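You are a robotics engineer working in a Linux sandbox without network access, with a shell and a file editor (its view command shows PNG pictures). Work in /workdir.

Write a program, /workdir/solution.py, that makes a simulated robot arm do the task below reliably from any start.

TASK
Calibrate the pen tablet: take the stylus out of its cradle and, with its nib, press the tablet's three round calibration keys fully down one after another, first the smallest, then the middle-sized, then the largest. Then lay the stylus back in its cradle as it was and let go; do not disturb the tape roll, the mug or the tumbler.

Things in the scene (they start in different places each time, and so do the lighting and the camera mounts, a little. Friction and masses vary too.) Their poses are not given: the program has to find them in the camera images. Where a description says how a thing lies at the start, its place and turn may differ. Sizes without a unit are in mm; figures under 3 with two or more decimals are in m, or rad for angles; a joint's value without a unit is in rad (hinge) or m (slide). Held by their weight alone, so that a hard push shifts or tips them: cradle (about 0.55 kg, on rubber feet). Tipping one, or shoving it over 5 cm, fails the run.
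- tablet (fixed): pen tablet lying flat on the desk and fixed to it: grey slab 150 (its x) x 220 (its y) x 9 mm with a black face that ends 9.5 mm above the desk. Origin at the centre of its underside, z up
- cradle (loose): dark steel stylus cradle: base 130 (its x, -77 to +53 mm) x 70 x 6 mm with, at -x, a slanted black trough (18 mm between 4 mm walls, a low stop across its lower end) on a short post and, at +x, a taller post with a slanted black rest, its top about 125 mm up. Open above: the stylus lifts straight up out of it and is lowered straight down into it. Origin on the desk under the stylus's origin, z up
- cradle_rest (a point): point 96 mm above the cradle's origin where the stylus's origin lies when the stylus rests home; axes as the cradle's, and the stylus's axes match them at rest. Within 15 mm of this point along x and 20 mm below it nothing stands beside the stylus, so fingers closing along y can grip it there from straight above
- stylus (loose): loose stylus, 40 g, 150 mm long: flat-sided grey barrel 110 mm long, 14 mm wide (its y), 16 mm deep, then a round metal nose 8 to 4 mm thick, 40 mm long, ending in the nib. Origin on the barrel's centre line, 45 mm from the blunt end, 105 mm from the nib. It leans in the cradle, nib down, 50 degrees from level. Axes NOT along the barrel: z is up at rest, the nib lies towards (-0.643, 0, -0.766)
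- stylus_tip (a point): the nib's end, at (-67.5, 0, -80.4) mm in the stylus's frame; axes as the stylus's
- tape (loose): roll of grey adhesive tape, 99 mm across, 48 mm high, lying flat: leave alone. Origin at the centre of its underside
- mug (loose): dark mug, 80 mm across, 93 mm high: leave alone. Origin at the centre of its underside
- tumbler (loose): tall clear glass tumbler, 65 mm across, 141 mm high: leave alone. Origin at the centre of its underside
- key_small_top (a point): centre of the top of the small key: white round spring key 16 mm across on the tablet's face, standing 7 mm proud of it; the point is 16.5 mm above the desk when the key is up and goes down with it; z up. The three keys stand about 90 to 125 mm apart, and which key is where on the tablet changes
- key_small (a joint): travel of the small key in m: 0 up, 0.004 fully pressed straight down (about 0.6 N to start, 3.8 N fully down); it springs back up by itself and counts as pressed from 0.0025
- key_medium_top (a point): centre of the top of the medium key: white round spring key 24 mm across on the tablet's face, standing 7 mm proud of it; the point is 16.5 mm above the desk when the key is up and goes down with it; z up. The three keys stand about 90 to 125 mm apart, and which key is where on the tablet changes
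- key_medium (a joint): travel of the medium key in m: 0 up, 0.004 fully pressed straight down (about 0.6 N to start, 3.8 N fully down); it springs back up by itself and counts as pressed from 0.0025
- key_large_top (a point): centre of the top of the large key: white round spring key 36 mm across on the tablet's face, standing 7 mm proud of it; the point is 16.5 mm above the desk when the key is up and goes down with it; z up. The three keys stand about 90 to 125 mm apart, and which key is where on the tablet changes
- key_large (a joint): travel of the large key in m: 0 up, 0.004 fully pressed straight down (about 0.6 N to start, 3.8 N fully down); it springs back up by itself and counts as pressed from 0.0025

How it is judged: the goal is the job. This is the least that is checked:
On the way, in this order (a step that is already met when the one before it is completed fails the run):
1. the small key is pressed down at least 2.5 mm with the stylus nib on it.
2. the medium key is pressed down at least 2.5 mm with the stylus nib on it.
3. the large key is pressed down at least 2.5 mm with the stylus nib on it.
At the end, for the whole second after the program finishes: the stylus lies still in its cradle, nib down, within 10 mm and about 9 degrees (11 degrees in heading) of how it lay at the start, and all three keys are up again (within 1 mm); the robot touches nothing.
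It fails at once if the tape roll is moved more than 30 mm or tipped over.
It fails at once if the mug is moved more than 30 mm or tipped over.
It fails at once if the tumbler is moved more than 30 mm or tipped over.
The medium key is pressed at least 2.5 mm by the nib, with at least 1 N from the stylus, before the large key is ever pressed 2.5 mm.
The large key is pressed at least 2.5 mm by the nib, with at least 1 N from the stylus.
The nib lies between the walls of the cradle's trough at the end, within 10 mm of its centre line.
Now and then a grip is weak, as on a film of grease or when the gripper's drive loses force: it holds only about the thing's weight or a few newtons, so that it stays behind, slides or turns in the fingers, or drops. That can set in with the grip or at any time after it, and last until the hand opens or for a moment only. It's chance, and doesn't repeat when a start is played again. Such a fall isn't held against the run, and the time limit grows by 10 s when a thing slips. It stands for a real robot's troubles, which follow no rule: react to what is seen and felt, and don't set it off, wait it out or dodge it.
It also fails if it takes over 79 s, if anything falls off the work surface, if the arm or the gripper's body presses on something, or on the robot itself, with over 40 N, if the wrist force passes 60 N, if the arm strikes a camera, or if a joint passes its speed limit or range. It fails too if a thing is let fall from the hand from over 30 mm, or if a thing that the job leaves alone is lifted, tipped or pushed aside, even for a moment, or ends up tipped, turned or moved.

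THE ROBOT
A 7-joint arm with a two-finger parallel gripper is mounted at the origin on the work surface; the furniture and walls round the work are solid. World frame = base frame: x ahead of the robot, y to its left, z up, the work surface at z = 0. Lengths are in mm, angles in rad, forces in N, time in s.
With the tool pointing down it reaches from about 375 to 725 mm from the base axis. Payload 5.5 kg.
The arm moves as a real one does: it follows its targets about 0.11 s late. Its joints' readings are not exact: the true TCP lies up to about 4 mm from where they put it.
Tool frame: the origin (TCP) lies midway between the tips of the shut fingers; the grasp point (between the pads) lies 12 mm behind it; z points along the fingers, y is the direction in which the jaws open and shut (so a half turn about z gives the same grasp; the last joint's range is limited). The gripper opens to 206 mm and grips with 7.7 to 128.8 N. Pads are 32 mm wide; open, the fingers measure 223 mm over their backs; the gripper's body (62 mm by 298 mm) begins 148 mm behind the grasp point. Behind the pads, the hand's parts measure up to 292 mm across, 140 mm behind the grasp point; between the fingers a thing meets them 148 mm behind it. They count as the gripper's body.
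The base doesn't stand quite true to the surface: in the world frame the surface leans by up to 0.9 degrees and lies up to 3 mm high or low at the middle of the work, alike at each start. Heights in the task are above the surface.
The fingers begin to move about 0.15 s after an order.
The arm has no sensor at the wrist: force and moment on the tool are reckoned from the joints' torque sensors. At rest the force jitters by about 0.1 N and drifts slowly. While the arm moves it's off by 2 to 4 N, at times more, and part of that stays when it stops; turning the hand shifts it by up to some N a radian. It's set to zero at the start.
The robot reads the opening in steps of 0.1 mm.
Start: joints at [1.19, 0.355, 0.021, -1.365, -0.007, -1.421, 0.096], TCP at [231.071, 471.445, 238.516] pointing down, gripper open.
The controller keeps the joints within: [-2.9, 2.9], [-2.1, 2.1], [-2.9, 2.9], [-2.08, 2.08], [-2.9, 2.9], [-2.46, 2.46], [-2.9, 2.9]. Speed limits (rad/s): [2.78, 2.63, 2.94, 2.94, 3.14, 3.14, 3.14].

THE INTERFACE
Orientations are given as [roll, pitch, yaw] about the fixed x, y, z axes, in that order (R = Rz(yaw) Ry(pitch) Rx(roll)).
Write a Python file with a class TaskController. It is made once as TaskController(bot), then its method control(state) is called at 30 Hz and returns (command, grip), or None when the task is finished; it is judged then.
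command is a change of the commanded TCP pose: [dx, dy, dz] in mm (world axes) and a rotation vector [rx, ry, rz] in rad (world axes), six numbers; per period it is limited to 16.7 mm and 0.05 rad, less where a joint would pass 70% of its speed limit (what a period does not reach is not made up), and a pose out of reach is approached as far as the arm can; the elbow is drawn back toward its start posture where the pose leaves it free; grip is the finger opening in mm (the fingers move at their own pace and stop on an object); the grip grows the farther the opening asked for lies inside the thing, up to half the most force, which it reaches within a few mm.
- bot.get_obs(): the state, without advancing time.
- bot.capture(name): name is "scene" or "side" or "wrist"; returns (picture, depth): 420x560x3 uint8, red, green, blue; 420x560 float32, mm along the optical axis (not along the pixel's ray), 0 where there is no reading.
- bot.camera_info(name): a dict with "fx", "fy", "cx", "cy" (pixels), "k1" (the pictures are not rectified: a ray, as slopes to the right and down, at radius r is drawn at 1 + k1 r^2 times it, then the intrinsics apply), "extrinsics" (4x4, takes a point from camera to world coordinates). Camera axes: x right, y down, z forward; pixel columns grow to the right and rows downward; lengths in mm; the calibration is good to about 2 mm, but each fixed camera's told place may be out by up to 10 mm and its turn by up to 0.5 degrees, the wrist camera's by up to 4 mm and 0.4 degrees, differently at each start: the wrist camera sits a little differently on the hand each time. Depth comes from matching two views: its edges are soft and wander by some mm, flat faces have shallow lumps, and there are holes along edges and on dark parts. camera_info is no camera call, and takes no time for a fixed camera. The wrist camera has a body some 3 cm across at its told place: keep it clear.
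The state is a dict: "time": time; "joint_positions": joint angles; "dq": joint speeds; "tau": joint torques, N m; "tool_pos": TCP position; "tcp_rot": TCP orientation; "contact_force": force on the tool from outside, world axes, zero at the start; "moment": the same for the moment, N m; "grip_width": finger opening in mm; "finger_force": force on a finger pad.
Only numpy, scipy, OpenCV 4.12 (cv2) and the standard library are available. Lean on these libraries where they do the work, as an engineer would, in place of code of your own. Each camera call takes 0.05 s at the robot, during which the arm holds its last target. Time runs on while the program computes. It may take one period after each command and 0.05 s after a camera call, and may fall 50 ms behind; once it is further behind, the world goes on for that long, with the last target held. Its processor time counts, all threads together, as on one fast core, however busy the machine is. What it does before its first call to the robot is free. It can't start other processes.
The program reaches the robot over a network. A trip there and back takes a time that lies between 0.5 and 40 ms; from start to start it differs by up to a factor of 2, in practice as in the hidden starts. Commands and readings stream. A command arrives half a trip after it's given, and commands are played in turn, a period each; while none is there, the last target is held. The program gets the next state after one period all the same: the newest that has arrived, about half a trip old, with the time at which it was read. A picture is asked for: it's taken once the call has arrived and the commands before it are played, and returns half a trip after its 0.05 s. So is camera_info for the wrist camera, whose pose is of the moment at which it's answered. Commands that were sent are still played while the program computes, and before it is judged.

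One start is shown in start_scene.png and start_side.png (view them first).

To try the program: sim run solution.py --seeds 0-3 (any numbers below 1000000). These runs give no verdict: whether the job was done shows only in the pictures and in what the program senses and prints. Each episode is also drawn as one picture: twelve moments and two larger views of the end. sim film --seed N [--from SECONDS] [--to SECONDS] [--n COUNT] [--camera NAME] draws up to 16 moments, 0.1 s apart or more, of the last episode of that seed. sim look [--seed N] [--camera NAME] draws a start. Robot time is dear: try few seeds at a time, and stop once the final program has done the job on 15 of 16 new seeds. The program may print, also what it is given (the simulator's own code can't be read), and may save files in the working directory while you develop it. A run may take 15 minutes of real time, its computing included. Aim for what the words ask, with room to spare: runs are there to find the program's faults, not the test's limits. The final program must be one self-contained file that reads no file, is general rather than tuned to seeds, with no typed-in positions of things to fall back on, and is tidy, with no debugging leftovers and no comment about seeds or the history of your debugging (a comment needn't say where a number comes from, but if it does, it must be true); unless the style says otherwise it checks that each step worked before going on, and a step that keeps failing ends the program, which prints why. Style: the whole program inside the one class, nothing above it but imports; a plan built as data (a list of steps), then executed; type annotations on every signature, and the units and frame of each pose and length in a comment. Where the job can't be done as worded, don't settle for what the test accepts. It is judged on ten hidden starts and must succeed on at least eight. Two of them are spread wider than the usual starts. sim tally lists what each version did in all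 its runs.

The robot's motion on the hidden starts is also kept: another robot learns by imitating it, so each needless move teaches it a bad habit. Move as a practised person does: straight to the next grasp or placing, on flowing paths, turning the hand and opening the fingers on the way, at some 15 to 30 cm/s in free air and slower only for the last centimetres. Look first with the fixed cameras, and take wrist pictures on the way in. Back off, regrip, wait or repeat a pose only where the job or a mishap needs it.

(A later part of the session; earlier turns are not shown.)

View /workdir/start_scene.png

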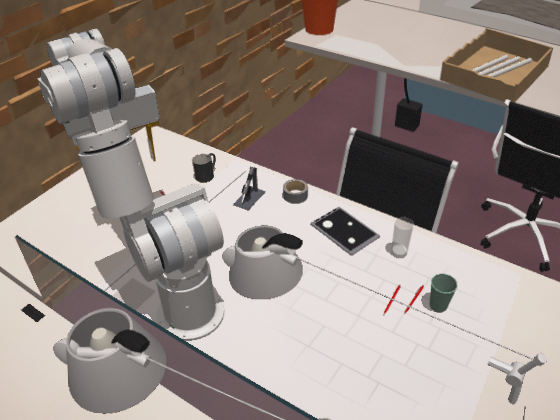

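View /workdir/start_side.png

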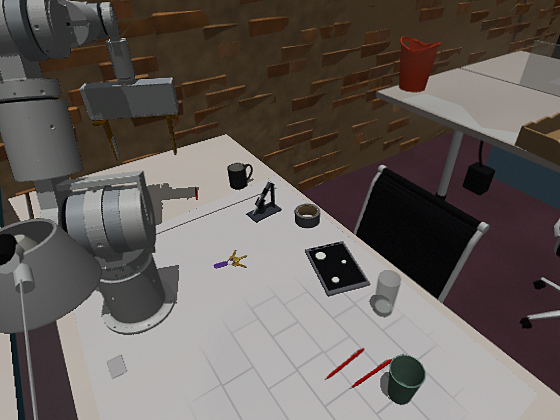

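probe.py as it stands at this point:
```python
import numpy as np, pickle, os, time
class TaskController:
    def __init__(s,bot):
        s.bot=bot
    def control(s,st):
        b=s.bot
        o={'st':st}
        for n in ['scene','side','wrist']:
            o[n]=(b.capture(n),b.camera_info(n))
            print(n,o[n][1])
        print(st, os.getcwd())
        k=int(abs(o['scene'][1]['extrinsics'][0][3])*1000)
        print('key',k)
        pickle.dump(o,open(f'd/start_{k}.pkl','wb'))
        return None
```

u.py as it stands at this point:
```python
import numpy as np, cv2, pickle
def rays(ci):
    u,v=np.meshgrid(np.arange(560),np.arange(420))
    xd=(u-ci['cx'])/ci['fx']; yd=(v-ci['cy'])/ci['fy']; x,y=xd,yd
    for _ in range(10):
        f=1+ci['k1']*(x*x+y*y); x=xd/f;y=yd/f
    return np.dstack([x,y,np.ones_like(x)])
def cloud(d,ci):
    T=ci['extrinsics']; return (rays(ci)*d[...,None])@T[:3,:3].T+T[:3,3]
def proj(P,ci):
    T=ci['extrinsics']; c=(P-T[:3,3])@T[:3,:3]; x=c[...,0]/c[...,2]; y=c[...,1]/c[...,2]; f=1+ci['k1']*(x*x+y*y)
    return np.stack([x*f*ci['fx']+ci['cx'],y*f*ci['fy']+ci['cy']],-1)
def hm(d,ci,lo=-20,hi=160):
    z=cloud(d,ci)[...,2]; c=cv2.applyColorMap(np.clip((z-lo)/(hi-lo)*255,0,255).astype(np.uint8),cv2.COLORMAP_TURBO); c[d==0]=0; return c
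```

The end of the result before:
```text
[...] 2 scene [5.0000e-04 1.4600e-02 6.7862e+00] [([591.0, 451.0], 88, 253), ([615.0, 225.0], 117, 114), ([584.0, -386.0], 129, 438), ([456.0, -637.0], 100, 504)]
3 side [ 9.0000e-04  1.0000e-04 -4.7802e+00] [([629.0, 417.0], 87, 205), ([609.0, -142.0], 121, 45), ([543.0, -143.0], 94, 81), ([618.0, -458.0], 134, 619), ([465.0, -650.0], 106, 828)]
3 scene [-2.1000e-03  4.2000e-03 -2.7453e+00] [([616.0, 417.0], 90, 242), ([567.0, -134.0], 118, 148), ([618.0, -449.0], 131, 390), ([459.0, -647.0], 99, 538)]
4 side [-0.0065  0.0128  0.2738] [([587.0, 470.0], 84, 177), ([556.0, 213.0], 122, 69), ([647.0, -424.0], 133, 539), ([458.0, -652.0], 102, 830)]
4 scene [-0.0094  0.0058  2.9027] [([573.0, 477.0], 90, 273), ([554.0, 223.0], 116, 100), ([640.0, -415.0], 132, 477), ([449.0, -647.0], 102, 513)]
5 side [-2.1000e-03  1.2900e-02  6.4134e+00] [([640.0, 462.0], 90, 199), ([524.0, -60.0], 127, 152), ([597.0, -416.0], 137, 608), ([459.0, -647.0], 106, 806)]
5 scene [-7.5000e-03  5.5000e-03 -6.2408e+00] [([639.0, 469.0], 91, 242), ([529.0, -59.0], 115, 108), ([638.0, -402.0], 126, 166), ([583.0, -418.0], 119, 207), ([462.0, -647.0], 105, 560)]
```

```bash
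cd /workdir; cat > pbase.py <<'E'
import numpy as np, pickle
from scipy.spatial.transform import Rotation as Ro
class TaskController:
    def __init__(s,bot):
        s.bot=bot; s.g=None; s.log=[]; s.pics=[]; s.grip=206
    def control(s,st):
        s.st=st
        if s.g is None:
            s.p=np.array(st['tool_pos']); s.R=Ro.from_euler('xyz',st['tcp_rot']); s.g=s.run()
        s.log.append((st,s.p.copy(),s.R.as_matrix(),s.grip))
        try: c=next(s.g)
        except StopIteration:
            pickle.dump((s.log,s.pics),open(NAME,'wb')); return None
        return c,s.grip
    def rot(s,yaw,pitch=0,roll=0): return Ro.from_euler('xyz',[np.pi+roll,pitch,yaw])
    def move(s,p,R,v=200):
        p0,R0=s.p.copy(),s.R; p=np.array(p,float); rv=(R*R0.inv()).as_rotvec()
        n=int(30*max(np.linalg.norm(p-p0)/v,np.linalg.norm(rv)/0.6,0.4))
        for i in range(1,n+1):
            t=i/n; a=t**3*(10-15*t+6*t*t); q=p0+a*(p-p0); Q=Ro.from_rotvec(a*rv)*R0
            c=np.r_[q-s.p,(Q*s.R.inv()).as_rotvec()]; s.p,s.R=q,Q; yield c
    def wait(s,n):
        for _ in range(n): yield np.zeros(6)
    def snap(s,n='wrist'):
        s.pics.append((n,s.bot.capture(n),s.bot.camera_info(n),s.bot.get_obs()))
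        print(len(s.pics)-1,s.st['time'],s.bot.get_obs()['time'],(s.st['tool_pos']-s.p).round(2),s.st['joint_positions'].round(2),s.st['contact_force'].round(2),s.st['grip_width'],s.st['finger_force'])
    def go(s,p,R,v=200):
        yield from s.move(p,R,v); yield from s.wait(10); s.snap()
E
(cat pbase.py; cat <<'E'
    def run(s):
        s.snap()
        s.grip=60
        yield from s.go([495,217,220],s.rot(0.4))
        yield from s.go([495,217,160],s.rot(0.4))
        s.grip=206
        yield from s.go([440,195,160],s.rot(0.4))
        yield from s.go([500,200,170],s.rot(0.4-1.57,0.0))
        yield from s.go([520,150,110],s.rot(0.4-1.57,0.7))
        yield from s.move([520,100,200],s.rot(-0.5,0.0))
        yield from s.go([500,-100,150],s.rot(0,0.0))
NAME='d/p0.pkl'
E
) > probe.py; sim run probe.py --seeds 0
cat > v3.py <<'E'
from u import *
import sys
log,pics=pickle.load(open(sys.argv[1],'rb'))
t=[np.vstack([im[...,::-1],hm(d,ci)]) for n,(im,d),ci,st in pics[int(sys.argv[2]):]][:6]
while len(t)%3: t.append(t[0]*0)
cv2.imwrite('a.png',np.vstack([np.hstack(t[i:i+3]) for i in range(0,len(t),3)]))
E
python3 v3.py d/p0.pkl 1
```

View /workdir/a.png

```text
seed 0: ran (12.77 s)
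  peaks (forces smoothed over 0.04 s; joint_speed as a share of its limit): {'wrist_N': 4.82, 'joint_speed': 0.51}
  printed:
    0 0.0 0.0667 [0. 0. 0.] [ 1.19  0.36  0.02 -1.37 -0.01 -1.42  0.1 ] [0. 0. 0.] 205.547 0.0
    1 2.2333 2.3 [ 0.82  2.54 -0.2 ] [ 0.59  0.44 -0.14 -1.31  0.06 -1.4   0.05] [ 2.8  -0.7  -1.39] 60.026999999999994 0.0
    2 3.0333 3.1 [-0.49  1.31  0.55] [ 0.58  0.47 -0.12 -1.43  0.06 -1.25  0.05] [ 2.58 -1.6  -0.89] 60.026999999999994 0.0
    3 3.8333 3.9083 [3.14 0.96 2.69] [ 0.61  0.35 -0.14 -1.61  0.05 -1.18  0.07] [ 1.12 -2.26 -1.57] 195.80999999999997 0.0
    4 6.8417 6.9083 [1.6  1.1  0.93] [ 0.61  0.49 -0.22 -1.39  0.1  -1.27  1.56] [ 1.43 -7.85 -1.42] 205.547 0.0
    5 8.4083 8.475 [-0.49  4.02  1.8 ] [-0.21  0.77  0.14 -1.23  0.5  -1.53  0.95] [ 0.99 -8.19 -2.66] 205.547 0.0
    6 11.4083 11.475 [-0.45 -0.58  0.74] [-0.13  0.37  0.04 -1.6  -0.02 -1.18 -0.09] [ 2.81 -3.73 -1.13] 205.547 0.0
seed 0 drawn, picture: /workdir/pics/film_7_0.png
1 run
```

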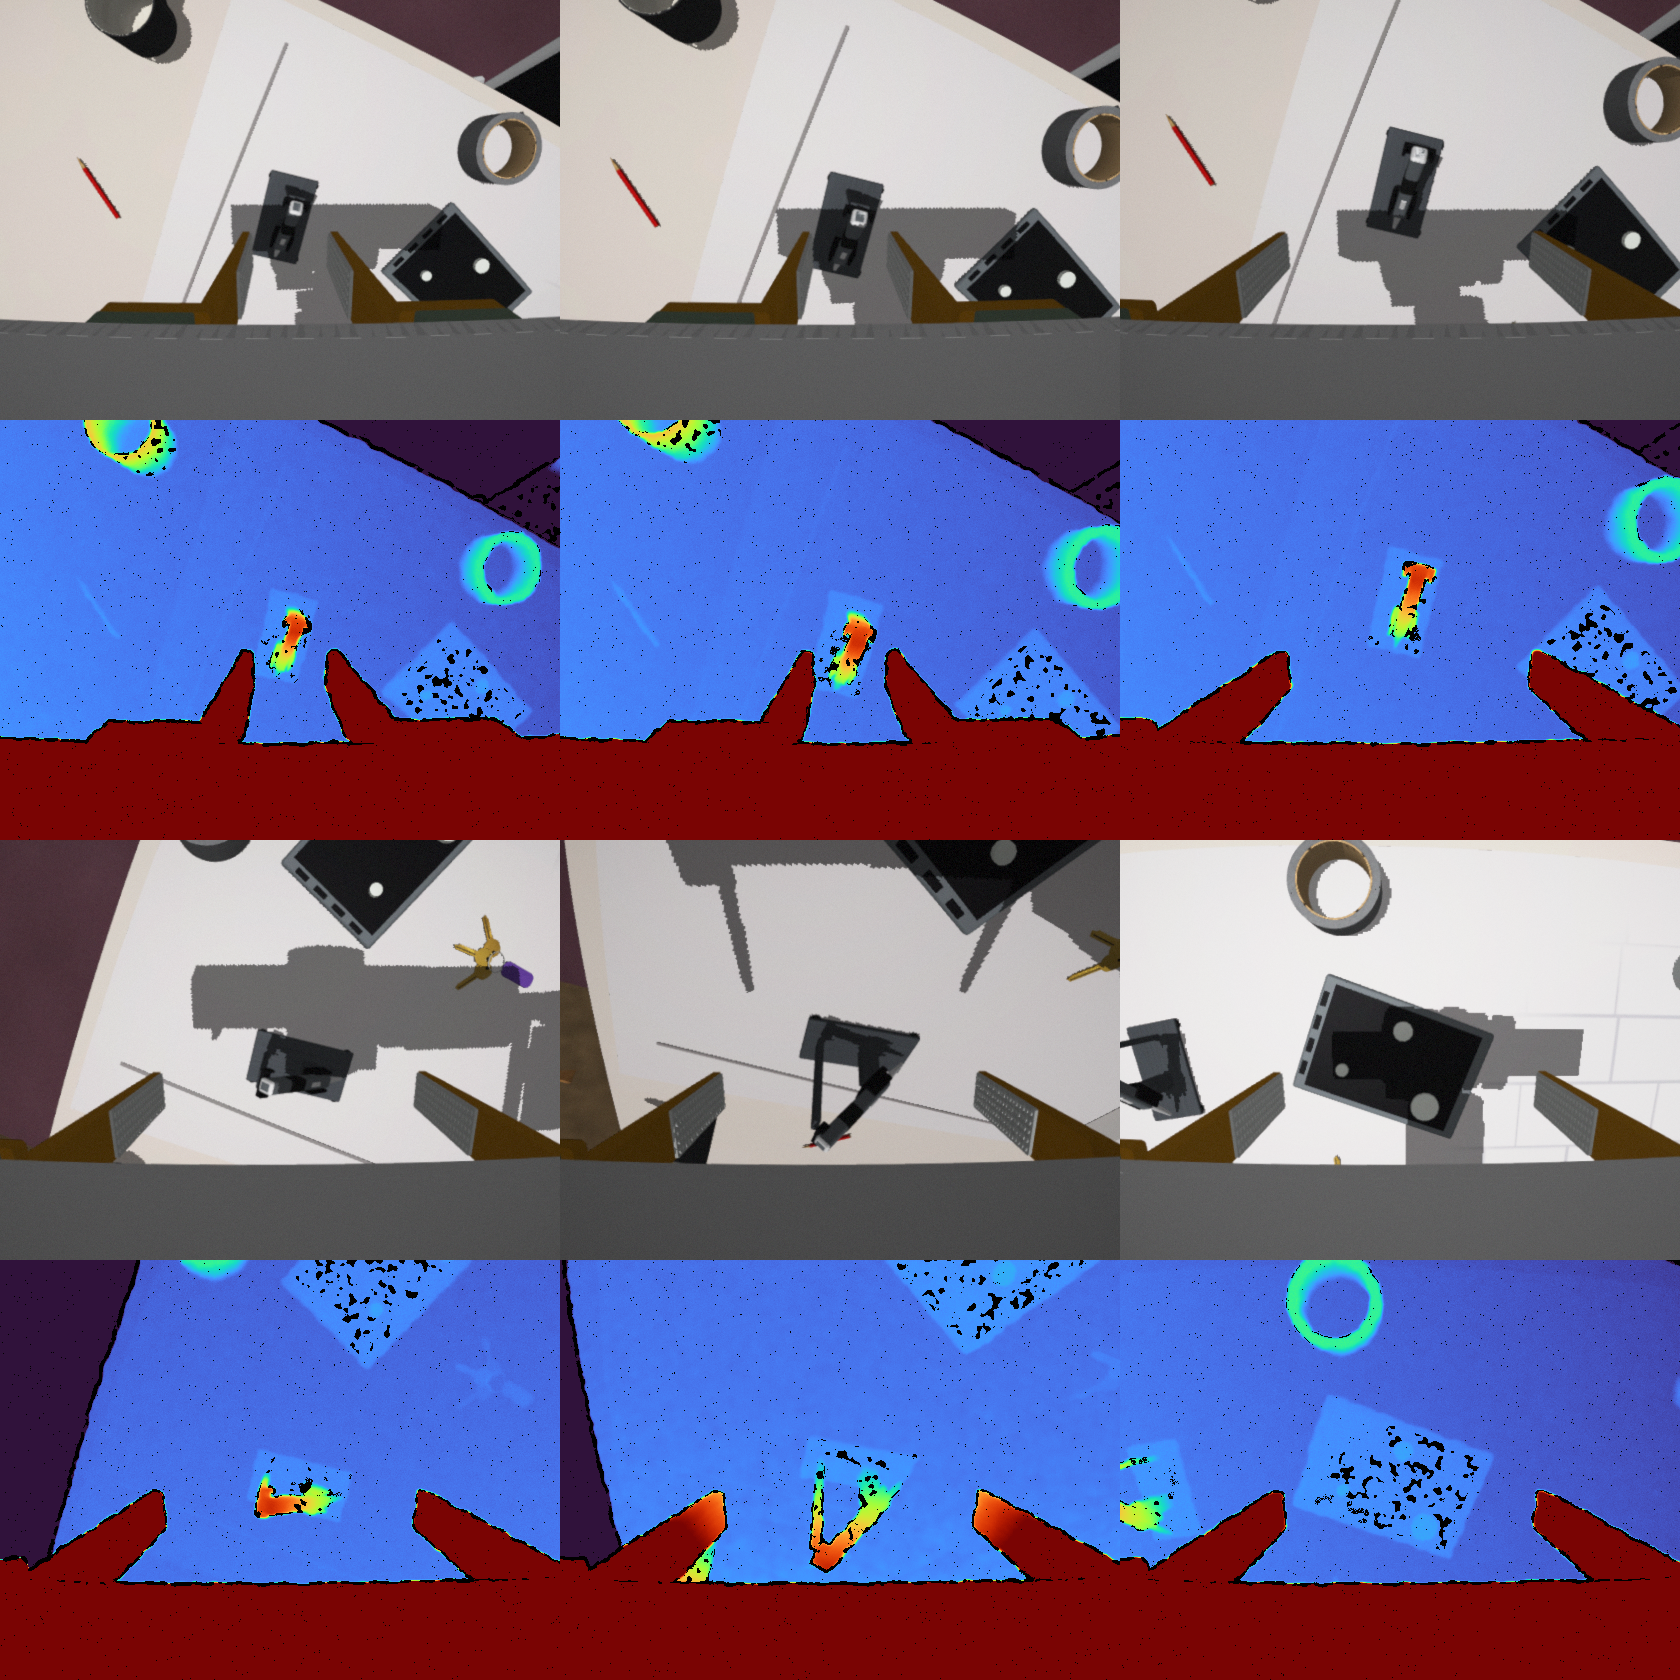

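```bash
cd /workdir; cat > v4.py <<'E'
from u import *
from scipy.spatial.transform import Rotation as Ro
log,pics=pickle.load(open('d/p0.pkl','rb'))
t=[]
for k,(u,v) in [(2,(290,225)),(3,(285,185)),(4,(298,225)),(5,(298,240))]:
    im=pics[k][1][0][v-75:v+75,u-75:u+75,::-1]
    t.append(cv2.resize((255*(im/255.)**0.55).astype(np.uint8),None,fx=6,fy=6,interpolation=cv2.INTER_CUBIC))
cv2.imwrite('a.png',np.vstack([np.hstack(t[:2]),np.hstack(t[2:])]))
np.set_printoptions(suppress=True,linewidth=200)
for st,p,R,g in log[:125:2]:
    print(round(st['time'],2),p.round(1),(st['tool_pos']-p).round(2),((Ro.from_euler('xyz',st['tcp_rot'])*Ro.from_matrix(R).inv()).as_rotvec()*1000).round(1),st['contact_force'].round(1),round(st['grip_width'],1))
for n,(im,d),ci,st in pics:
    T=np.eye(4);T[:3,:3]=Ro.from_euler('xyz',st['tcp_rot']).as_matrix();T[:3,3]=st['tool_pos']
    X=np.linalg.inv(T)@ci['extrinsics']
    P=cloud(d,ci); m=(d>0)&(abs(P[...,2])<25); Q=P[m]; A=np.c_[Q[:,0]-550,Q[:,1],np.ones(len(Q))]; k=np.ones(len(Q),bool)
    for _ in range(5):
        c=np.linalg.lstsq(A[k],Q[k,2],rcond=None)[0]; k=abs(A@c-Q[:,2])<3
    print(X[:3,3].round(2),Ro.from_matrix(X[:3,:3]).as_euler('xyz').round(4),c.round(4),(A@c-Q[:,2])[k].std())
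E
python3 v4.py
```

View /workdir/a.png

```text
0.0 [230.9 471.1 238.1] [0. 0. 0.] [-0. -0.  0.] [0. 0. 0.] 205.5
0.13 [231.  471.  238.1] [-0.12  0.12  0.02] [ 0.  -0.   0.3] [-0.  -0.1  0.1] 205.5
0.2 [231.8 470.2 238. ] [-0.91  0.87  0.06] [-0.   0.   2.5] [-0.1 -0.  -0. ] 205.5
0.27 [233.8 468.3 237.9] [-2.9   2.79  0.2 ] [0.  0.  7.8] [ 0.  -0.1 -0. ] 201.5
0.33 [237.3 464.9 237.7] [-6.27  6.12  0.44] [-0.   0.  17.1] [-1.   0.6  0.1] 187.9
0.4 [242.7 459.7 237.3] [-9.77  9.47  0.71] [-1.  -0.3 27.2] [-1.7  1.6  0.5] 171.6
0.47 [250.1 452.6 236.8] [-12.8   12.38   0.89] [-1.4 -0.5 35.6] [-2.8  1.5 -1.1] 154.8
0.53 [259.5 443.6 236.1] [-15.54  15.06   1.02] [-0.9 -0.3 42.6] [-2.   2.1 -0.9] 137.8
0.6 [270.8 432.7 235.4] [-17.97  17.15   1.22] [-0.9 -0.2 49. ] [-1.6  1.5 -1.2] 120.7
0.67 [283.9 420.  234.5] [-20.27  19.18   1.51] [-0.9 -0.3 55.2] [-1.5  1.4 -0.2] 103.7
0.73 [298.7 405.9 233.5] [-22.45  21.26   1.86] [-0.6 -0.4 61. ] [-0.5  2.3 -1.4] 86.6
0.8 [314.7 390.4 232.4] [-24.53  23.16   2.17] [-0.5 -0.5 66.6] [-1.1  2.2 -0.3] 69.8
0.87 [331.8 374.  231.2] [-26.34  24.71   2.38] [-0.5 -0.5 71.2] [-0.6  0.7  0. ] 62.4
0.93 [349.5 357.  230. ] [-27.67  25.75   2.67] [-0.3 -0.7 74.4] [-0.2  0.8 -1.3] 60.6
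1.0 [367.4 339.7 228.7] [-28.31  26.31   3.89] [ 1.4 -1.9 75.9] [ 0.2  1.2 -1.1] 60.1
1.07 [385.3 322.5 227.5] [-28.68  25.68   4.92] [ 2.6 -3.  75.4] [0.8 0.7 0.8] 60.0
1.13 [402.7 305.8 226.3] [-29.25  23.63   4.58] [ 1.3 -1.7 73.1] [ 0.7  0.5 -1. ] 60.0
1.2 [419.3 289.8 225.2] [-28.84  21.61   4.06] [ 0.2 -0.5 69. ] [ 1.7  0.4 -0.9] 60.0
1.27 [434.7 275.  224.1] [-27.01  19.89   3.8 ] [ 0.2 -0.7 63.6] [ 1.4 -1.   0.5] 60.0
1.33 [448.7 261.5 223.2] [-23.97  18.13   3.71] [ 1.  -2.3 56.9] [ 1.  -0.7  0. ] 60.0
1.4 [460.9 249.8 222.3] [-20.18  16.06   3.59] [ 2.1 -4.5 49.1] [ 2.1  0.6 -1.4] 60.0
1.47 [471.3 239.8 221.6] [-15.91  13.64   3.41] [ 3.2 -7.1 40.5] [ 2.7 -1.2 -0.3] 60.0
1.53 [479.7 231.7 221. ] [-12.02  10.63   3.16] [ 3.5 -8.5 31.5] [ 1.9 -1.2 -0. ] 60.0
1.6 [486.1 225.6 220.6] [-8.71  7.15  2.89] [ 3.1 -8.4 22.9] [ 2.6 -0.2 -0.8] 60.0
1.67 [490.5 221.3 220.3] [-5.27  3.23  2.74] [ 2.4 -8.7 14.1] [ 3.5 -0.1 -1.4] 60.0
1.73 [493.3 218.7 220.1] [-2.4  -0.87  2.66] [ 1.  -8.3  4.5] [ 3.4 -1.8 -1.1] 60.0
1.8 [494.6 217.4 220. ] [-0.44 -3.16  2.39] [ 0.5 -6.8 -2.7] [ 3.4 -2.2 -1. ] 60.0
1.87 [495. 217. 220.] [ 0.52 -2.64  1.78] [ 1.7 -4.8 -5.1] [ 3.4 -1.8 -1. ] 60.0
1.93 [495. 217. 220.] [ 0.24 -0.4   1.07] [ 3.8 -2.5 -3.9] [ 3.9 -1.7 -1. ] 60.0
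2.0 [495. 217. 220.] [-0.5   1.98  0.53] [ 5.3 -0.7 -1.3] [ 3.5 -0.9 -1.4] 60.0
2.07 [495. 217. 220.] [-0.4   2.83  0.28] [ 4.2 -0.6  1.2] [ 3.4 -1.2 -1.6] 60.0
2.13 [495. 217. 220.] [0.04 2.9  0.1 ] [ 2.8 -0.9  2.2] [ 3.2 -1.1 -1.6] 60.0
2.2 [495. 217. 220.] [ 0.56  2.72 -0.09] [ 1.9 -1.   2.1] [ 3.  -0.9 -1.6] 60.0
2.33 [495.  217.  219.7] [ 0.79  1.79 -0.47] [0.3 0.1 1.3] [ 2.9 -0.4 -1.6] 60.0
2.4 [495.  217.  213.8] [0.31 1.18 5.28] [0.  0.9 0.7] [ 3.1 -0.1 -1.3] 60.0
2.47 [495.  217.  199.2] [-0.74  0.14 18.39] [-1.2  2.5  0.2] [ 1.5 -1.2  1.7] 60.0
2.53 [495.  217.  180.8] [ 1.62  1.1  30.56] [ 2.3 -4.3 -0.2] [ 2.3 -1.2  3.5] 60.0
2.6 [495.  217.  166.2] [ 3.42  1.17 32.42] [  4.5 -10.4  -1.7] [ 4.2 -0.8  2.6] 60.0
2.67 [495.  217.  160.3] [ 1.34 -1.12 21.23] [ 1.2 -7.1 -2.6] [ 3.8 -1.  -0.8] 60.0
2.73 [495. 217. 160.] [-3.39 -3.93  7.  ] [-4.8  2.5 -2.8] [ 2.2 -2.5 -4.6] 60.0
2.8 [495. 217. 160.] [-6.02 -4.6   0.17] [-7.5  8.8 -1.8] [ 1.1 -2.7 -3.6] 60.0
2.87 [495. 217. 160.] [-4.41 -2.63 -0.42] [-4.7  6.5 -0.4] [ 1.5 -2.7 -0.4] 60.0
2.93 [495. 217. 160.] [-2.17 -0.49  0.25] [-1.2  2.9  0.8] [ 2.8 -1.8 -0.5] 60.0
3.0 [495. 217. 160.] [-0.76  0.95  0.62] [1.3 1.  0.9] [ 2.8 -1.8 -0.4] 60.0
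3.13 [494.7 216.9 160. ] [0.7 1.3 0.4] [ 1.4 -0.2  0.3] [ 2.8 -2.  -1.1] 60.0
3.2 [489.3 214.7 160. ] [6.59 3.46 0.36] [ 1.3 -0.9  0.1] [ 2.8 -2.  -1.1] 60.0
3.27 [475.9 209.4 160. ] [19.83  8.45  0.45] [ 2.3 -3.4 -0.7] [ 5.4 -0.7 -0.1] 60.3
3.33 [459.1 202.6 160. ] [31.24 13.16  0.11] [ 4.2 -5.3 -1. ] [ 7.8  0.8 -0.4] 70.4
3.4 [445.7 197.3 160. ] [30.74 13.11 -0.55] [ 3.9 -4.2 -0.5] [ 5.1  0.4 -0.1] 85.7
3.47 [440.3 195.1 160. ] [17.5   7.   -1.11] [ 1.2  0.2 -0.9] [ 0.7 -0.3  0.3] 102.3
3.53 [440. 195. 160.] [ 2.27  0.27 -1.17] [-1.   5.  -1.2] [-1.5 -1.9 -1.2] 119.3
3.6 [440. 195. 160.] [-3.83 -1.76 -0.39] [-0.5  5.5 -0.8] [-1.1 -2.7 -1.6] 136.3
3.67 [440. 195. 160.] [-1.89 -0.59  0.81] [ 1.8  1.  -1.2] [ 0.9 -1.6 -1.7] 153.4
3.73 [440. 195. 160.] [1.43 0.61 2.27] [ 3.3 -4.4 -1.3] [ 2.  -1.  -1.6] 170.5
3.8 [440. 195. 160.] [3.08 1.01 2.83] [ 3.3 -6.7 -1.5] [ 2.1 -1.4 -0.9] 187.6
3.94 [440. 195. 160.] [2.87 2.08 2.32] [ 2.6 -6.   0.8] [ 1.4 -1.6 -1.2] 204.6
4.01 [440. 195. 160.] [2.66 2.75 2.19] [ 2.8 -5.7  2.7] [ 1.6 -1.3 -0.7] 205.3
4.08 [440.1 195.  160. ] [2.22 2.56 1.81] [ 2.4 -4.9  5.1] [ 1.8 -1.2 -0.6] 205.5
4.14 [440.4 195.  160.1] [1.36 1.87 1.15] [ 1.5 -3.4  8.8] [ 2.2 -1.2 -0.6] 205.5
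4.21 [440.8 195.1 160.1] [0.46 1.2  0.56] [ 0.8 -2.1 13.9] [ 2.4 -0.7 -0.8] 205.5
4.28 [441.3 195.1 160.2] [-0.11  0.78  0.31] [ 0.8 -1.8 20.3] [ 3.1 -0.7 -0.4] 205.5
4.34 [442.1 195.2 160.4] [-0.78  0.41  0.13] [ 0.7 -1.7 28.1] [ 2.4 -1.  -1. ] 205.5
4.41 [443.1 195.3 160.5] [-1.89  0.18 -0.48] [ 0.2 -0.9 37.6] [ 2.  -1.  -1.2] 205.5
[  81.09   -8.75 -257.63] [-0.2181  0.0007  1.5697] [-0.0141  0.0037  0.5816] 1.0153973880695848
[  81.09   -8.74 -257.63] [-0.2181  0.0007  1.5697] [-0.0137  0.0108  0.762 ] 1.034327524465745
[  81.09   -8.74 -257.63] [-0.2181  0.0007  1.5697] [-0.0127  0.0107  1.0827] 0.9747488313681097
[  81.07   -8.62 -257.67] [-0.2181  0.0008  1.5699] [-0.0136  0.0104  0.5681] 0.9615200944773283
[  81.09   -8.74 -257.63] [-0.2181  0.0008  1.5697] [-0.0072  0.0138  1.0471] 0.9284245918641821
[  81.08   -8.83 -257.64] [-0.218   0.0005  1.5696] [-0.0047  0.0151  3.8722] 0.899122027434967
[  81.09   -8.74 -257.63] [-0.2181  0.0007  1.5697] [-0.0117  0.0181  2.684 ] 0.8967895923584062
```

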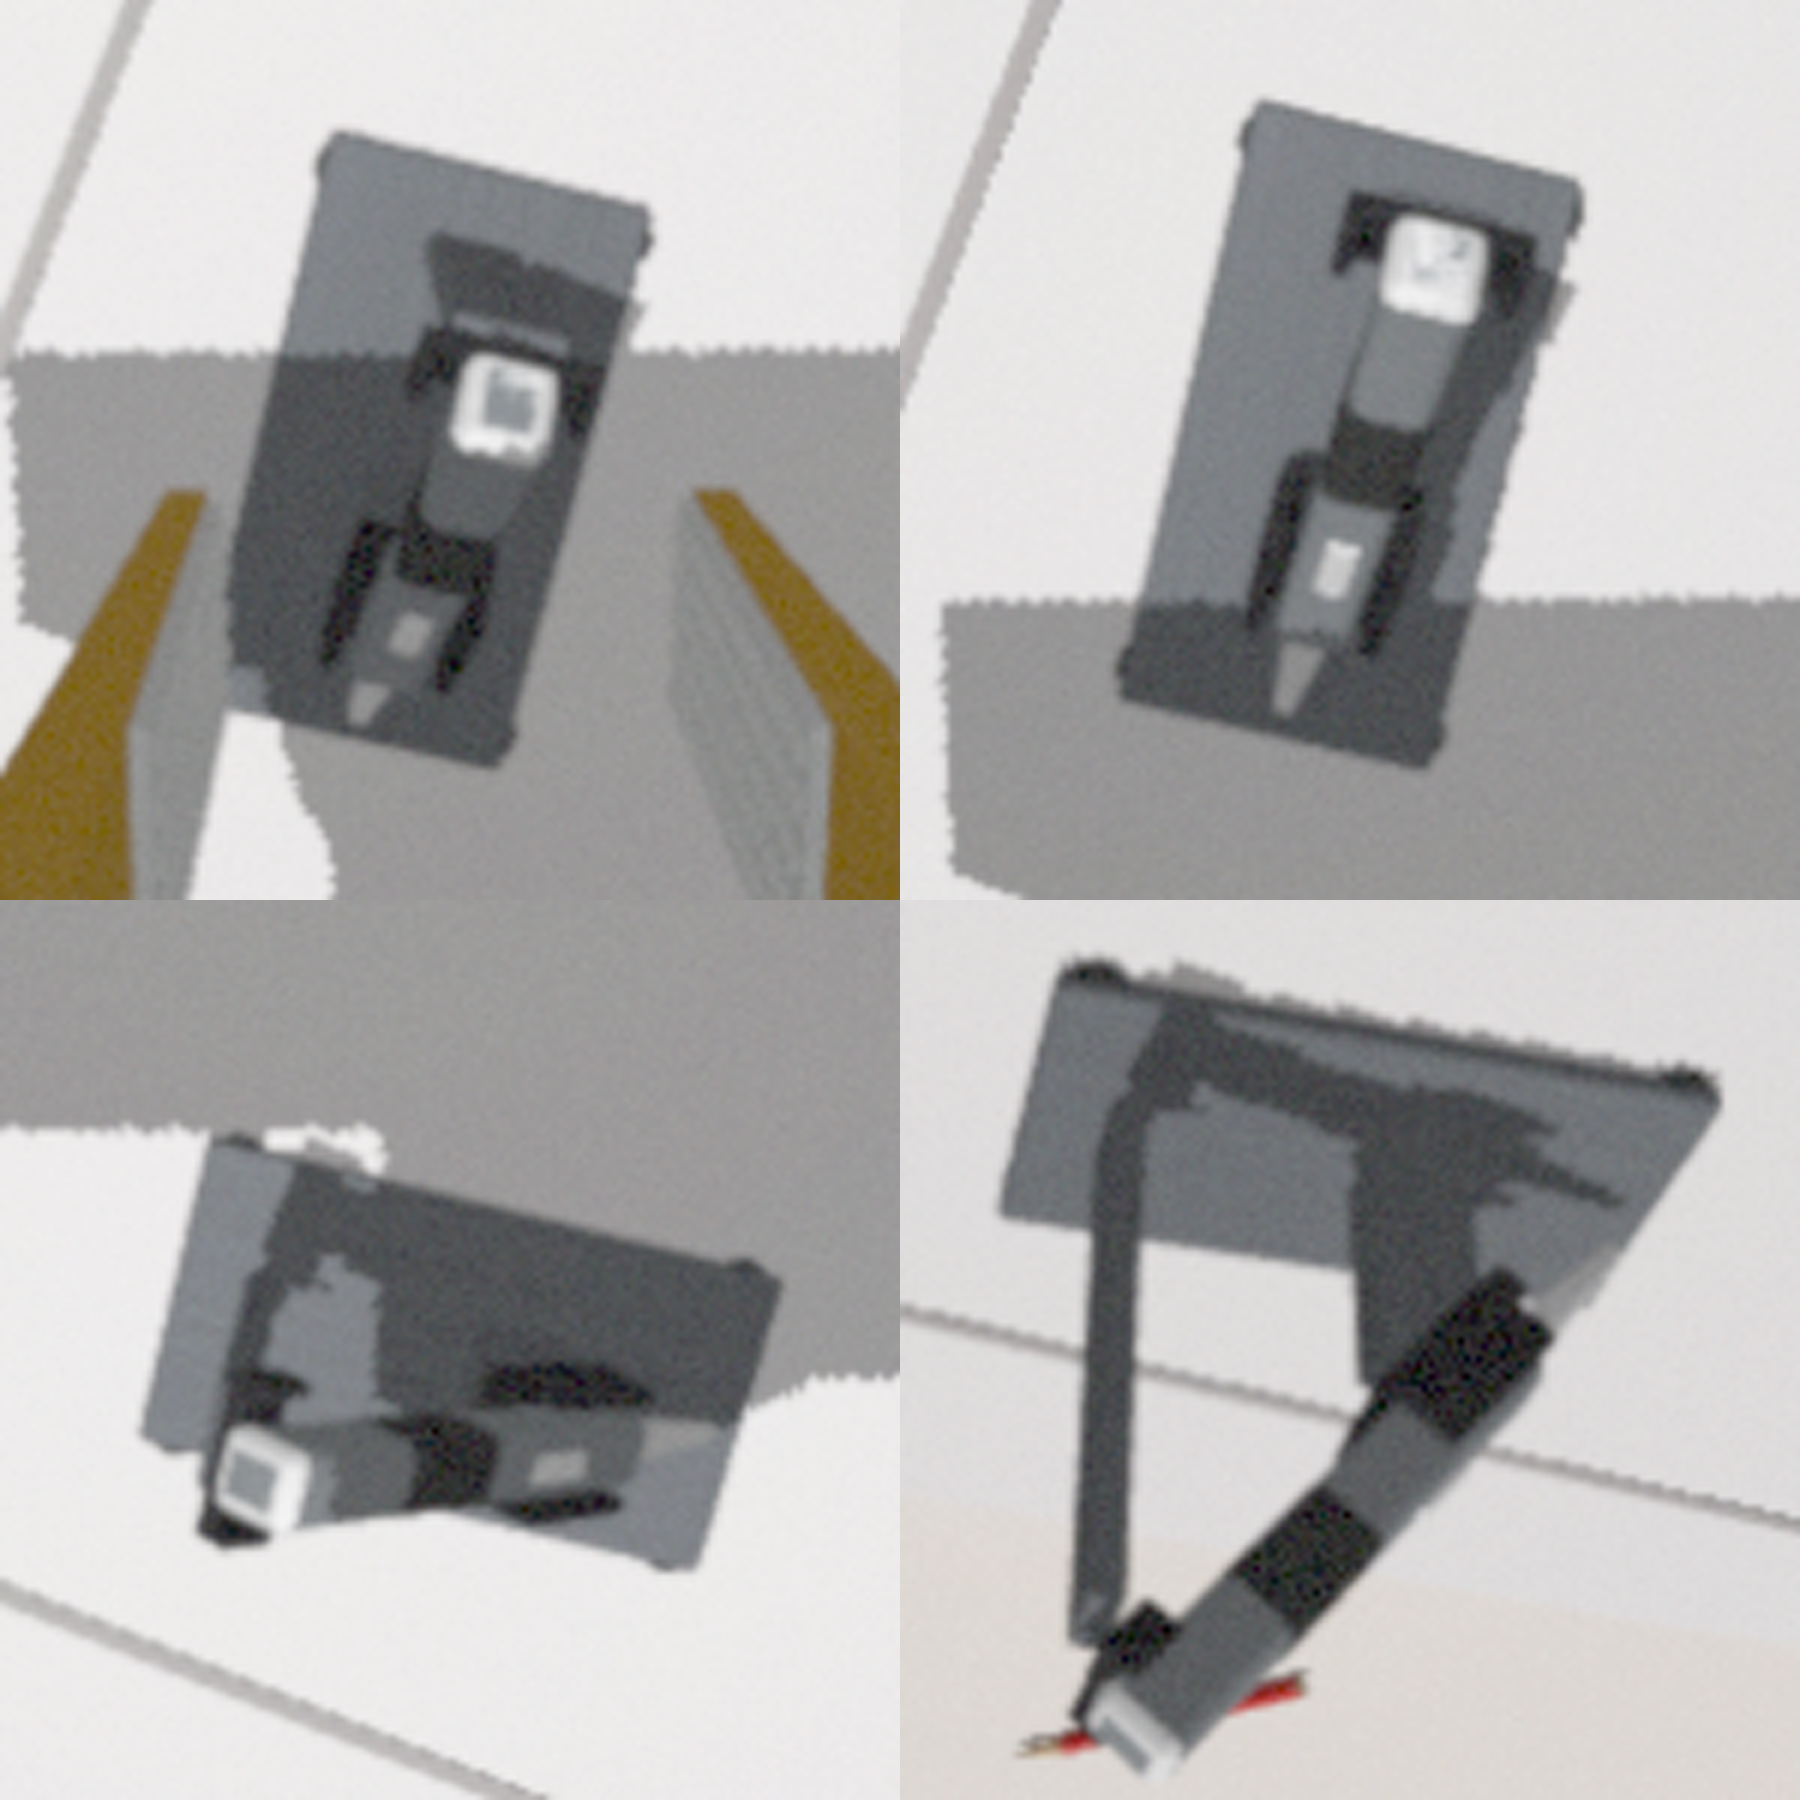

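```bash
cd /workdir; cat > v5.py <<'E'
from u import *
from scipy.spatial.transform import Rotation as Ro
np.set_printoptions(suppress=True,linewidth=200)
t=[]
for i in (0,2,4):
    o=pickle.load(open(f'd/s{i}.pkl','rb')); (im,d),ci=o['wrist']
    t.append(cv2.resize((255*(np.hstack([im[222:322,85:175,::-1],im[222:322,402:492,::-1]])/255.)**0.7).astype(np.uint8),None,fx=6,fy=6,interpolation=cv2.INTER_CUBIC))
t2=[]
for i in (0,2,4):
    o=pickle.load(open(f'd/s{i}.pkl','rb')); (im,d),ci=o['wrist']; st=o['st']
    R=Ro.from_euler('xyz',st['tcp_rot']).as_matrix(); r=[]
    for sg in (-1,1):
        x,z=np.meshgrid(np.arange(-30,30,1/6),np.arange(15,-85,-1/6)); P=np.dstack([x,x*0+sg*st['grip_width']/2,z])@R.T+st['tool_pos']
        uv=proj(P,ci).astype(np.float32); a=cv2.remap(im[...,::-1].copy(),uv[...,0],uv[...,1],cv2.INTER_CUBIC); a[90,:]=255;a[:,180]=255;a[:,180-96]=200;a[:,180+96]=200; r.append(a)
    t2.append(np.hstack(r))
cv2.imwrite('a.png',np.hstack([np.vstack(t),np.vstack(t2)]))
log,pics=pickle.load(open('d/p0.pkl','rb'))
for k in (1,2,3,4,6):
    n,(im,d),ci,st=pics[k]; P=cloud(d,ci); g=im.mean(2)
    m=(d>0)&(abs(P[...,2])<25); Q=P[m]; A=np.c_[Q[:,:2],np.ones(len(Q))]; kk=np.ones(len(Q),bool)
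    for _ in range(5):
        c=np.linalg.lstsq(A[kk],Q[kk,2],rcond=None)[0]; kk=abs(A@c-Q[:,2])<3
    T=ci['extrinsics']; D=rays(ci)@T[:3,:3].T; nn=np.array([-c[0],-c[1],1])
    on=lambda h:T[:3,3]+D*((c[2]+h-nn@T[:3,3])/(D@nn))[...,None]
    if k<6:
        B=on(6); m=(g<85)&(np.hypot(B[...,0]-490,B[...,1]-210)<100)&(im[...,2].astype(int)>=im[...,0]-3)&((P[...,2]<140)|(d==0))
        m=cv2.morphologyEx(m.astype(np.uint8),cv2.MORPH_OPEN,np.ones((5,5)))>0
        print(k,cv2.minAreaRect(B[m][:,:2].astype(np.float32)))
        m=(g>170)&(P[...,2]>115)&(P[...,2]<150)&(d>0); print(' cap',np.median(P[m],0),m.sum())
    B=on(16.5); N,L,s,ce=cv2.connectedComponentsWithStats((g>60).astype(np.uint8))
    for j in range(1,N):
        if 50<s[j,4]<1000: print('  key',B[L==j].mean(0),s[j,4])
E
python3 v5.py
```

View /workdir/a.png

```text
1 ((473.2142333984375, 212.82264709472656), (129.05130004882812, 71.9233627319336), 9.739378929138184)
 cap [510.99493905 219.47519432 136.72493145] 71
  key [495.49491219 204.44030466  20.21480524] 219
  key [525.89244459 -95.50894883  16.56190611] 221
  key [478.27449975 -20.37750261  18.02518012] 112
2 ((474.5683288574219, 213.12501525878906), (129.44476318359375, 72.19229125976562), 10.097787857055664)
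 cap [512.73981755 219.83954898 136.78055169] 100
  key [494.26925018 202.12715117  20.45534681] 284
  key [526.88603237 -94.87896323  16.85939632] 272
  key [479.11916738 -20.18590644  18.26564802] 142
3 ((472.9453125, 213.56704711914062), (129.46133422851562, 72.93833923339844), 9.37952995300293)
 cap [512.33700884 219.46279532 135.52014607] 184
  key [450.51550282 206.74764259  20.57465559] 247
  key [426.75945966 205.20596582  20.88239635] 57
  key [525.94254673 -94.82008162  16.40961082] 285
4 ((475.52862548828125, 217.24916076660156), (129.19415283203125, 77.61131286621094), 10.409642219543457)
 cap [512.68778651 218.73190555 138.4631777 ] 87
  key [685.0108858   10.1220859   16.71911803] 197
  key [480.75492833 -19.11747767  17.78010586] 186
  key [504.92147981 220.93107369  20.91080023] 363
  key [448.87327512 226.55599171  21.38978174] 51
  key [526.85257968 -94.88304764  17.73408879] 326
  key [479.41073716 -20.02224691  19.64605961] 148
  key [ 431.03612705 -122.47848561   18.35376085] 634
```

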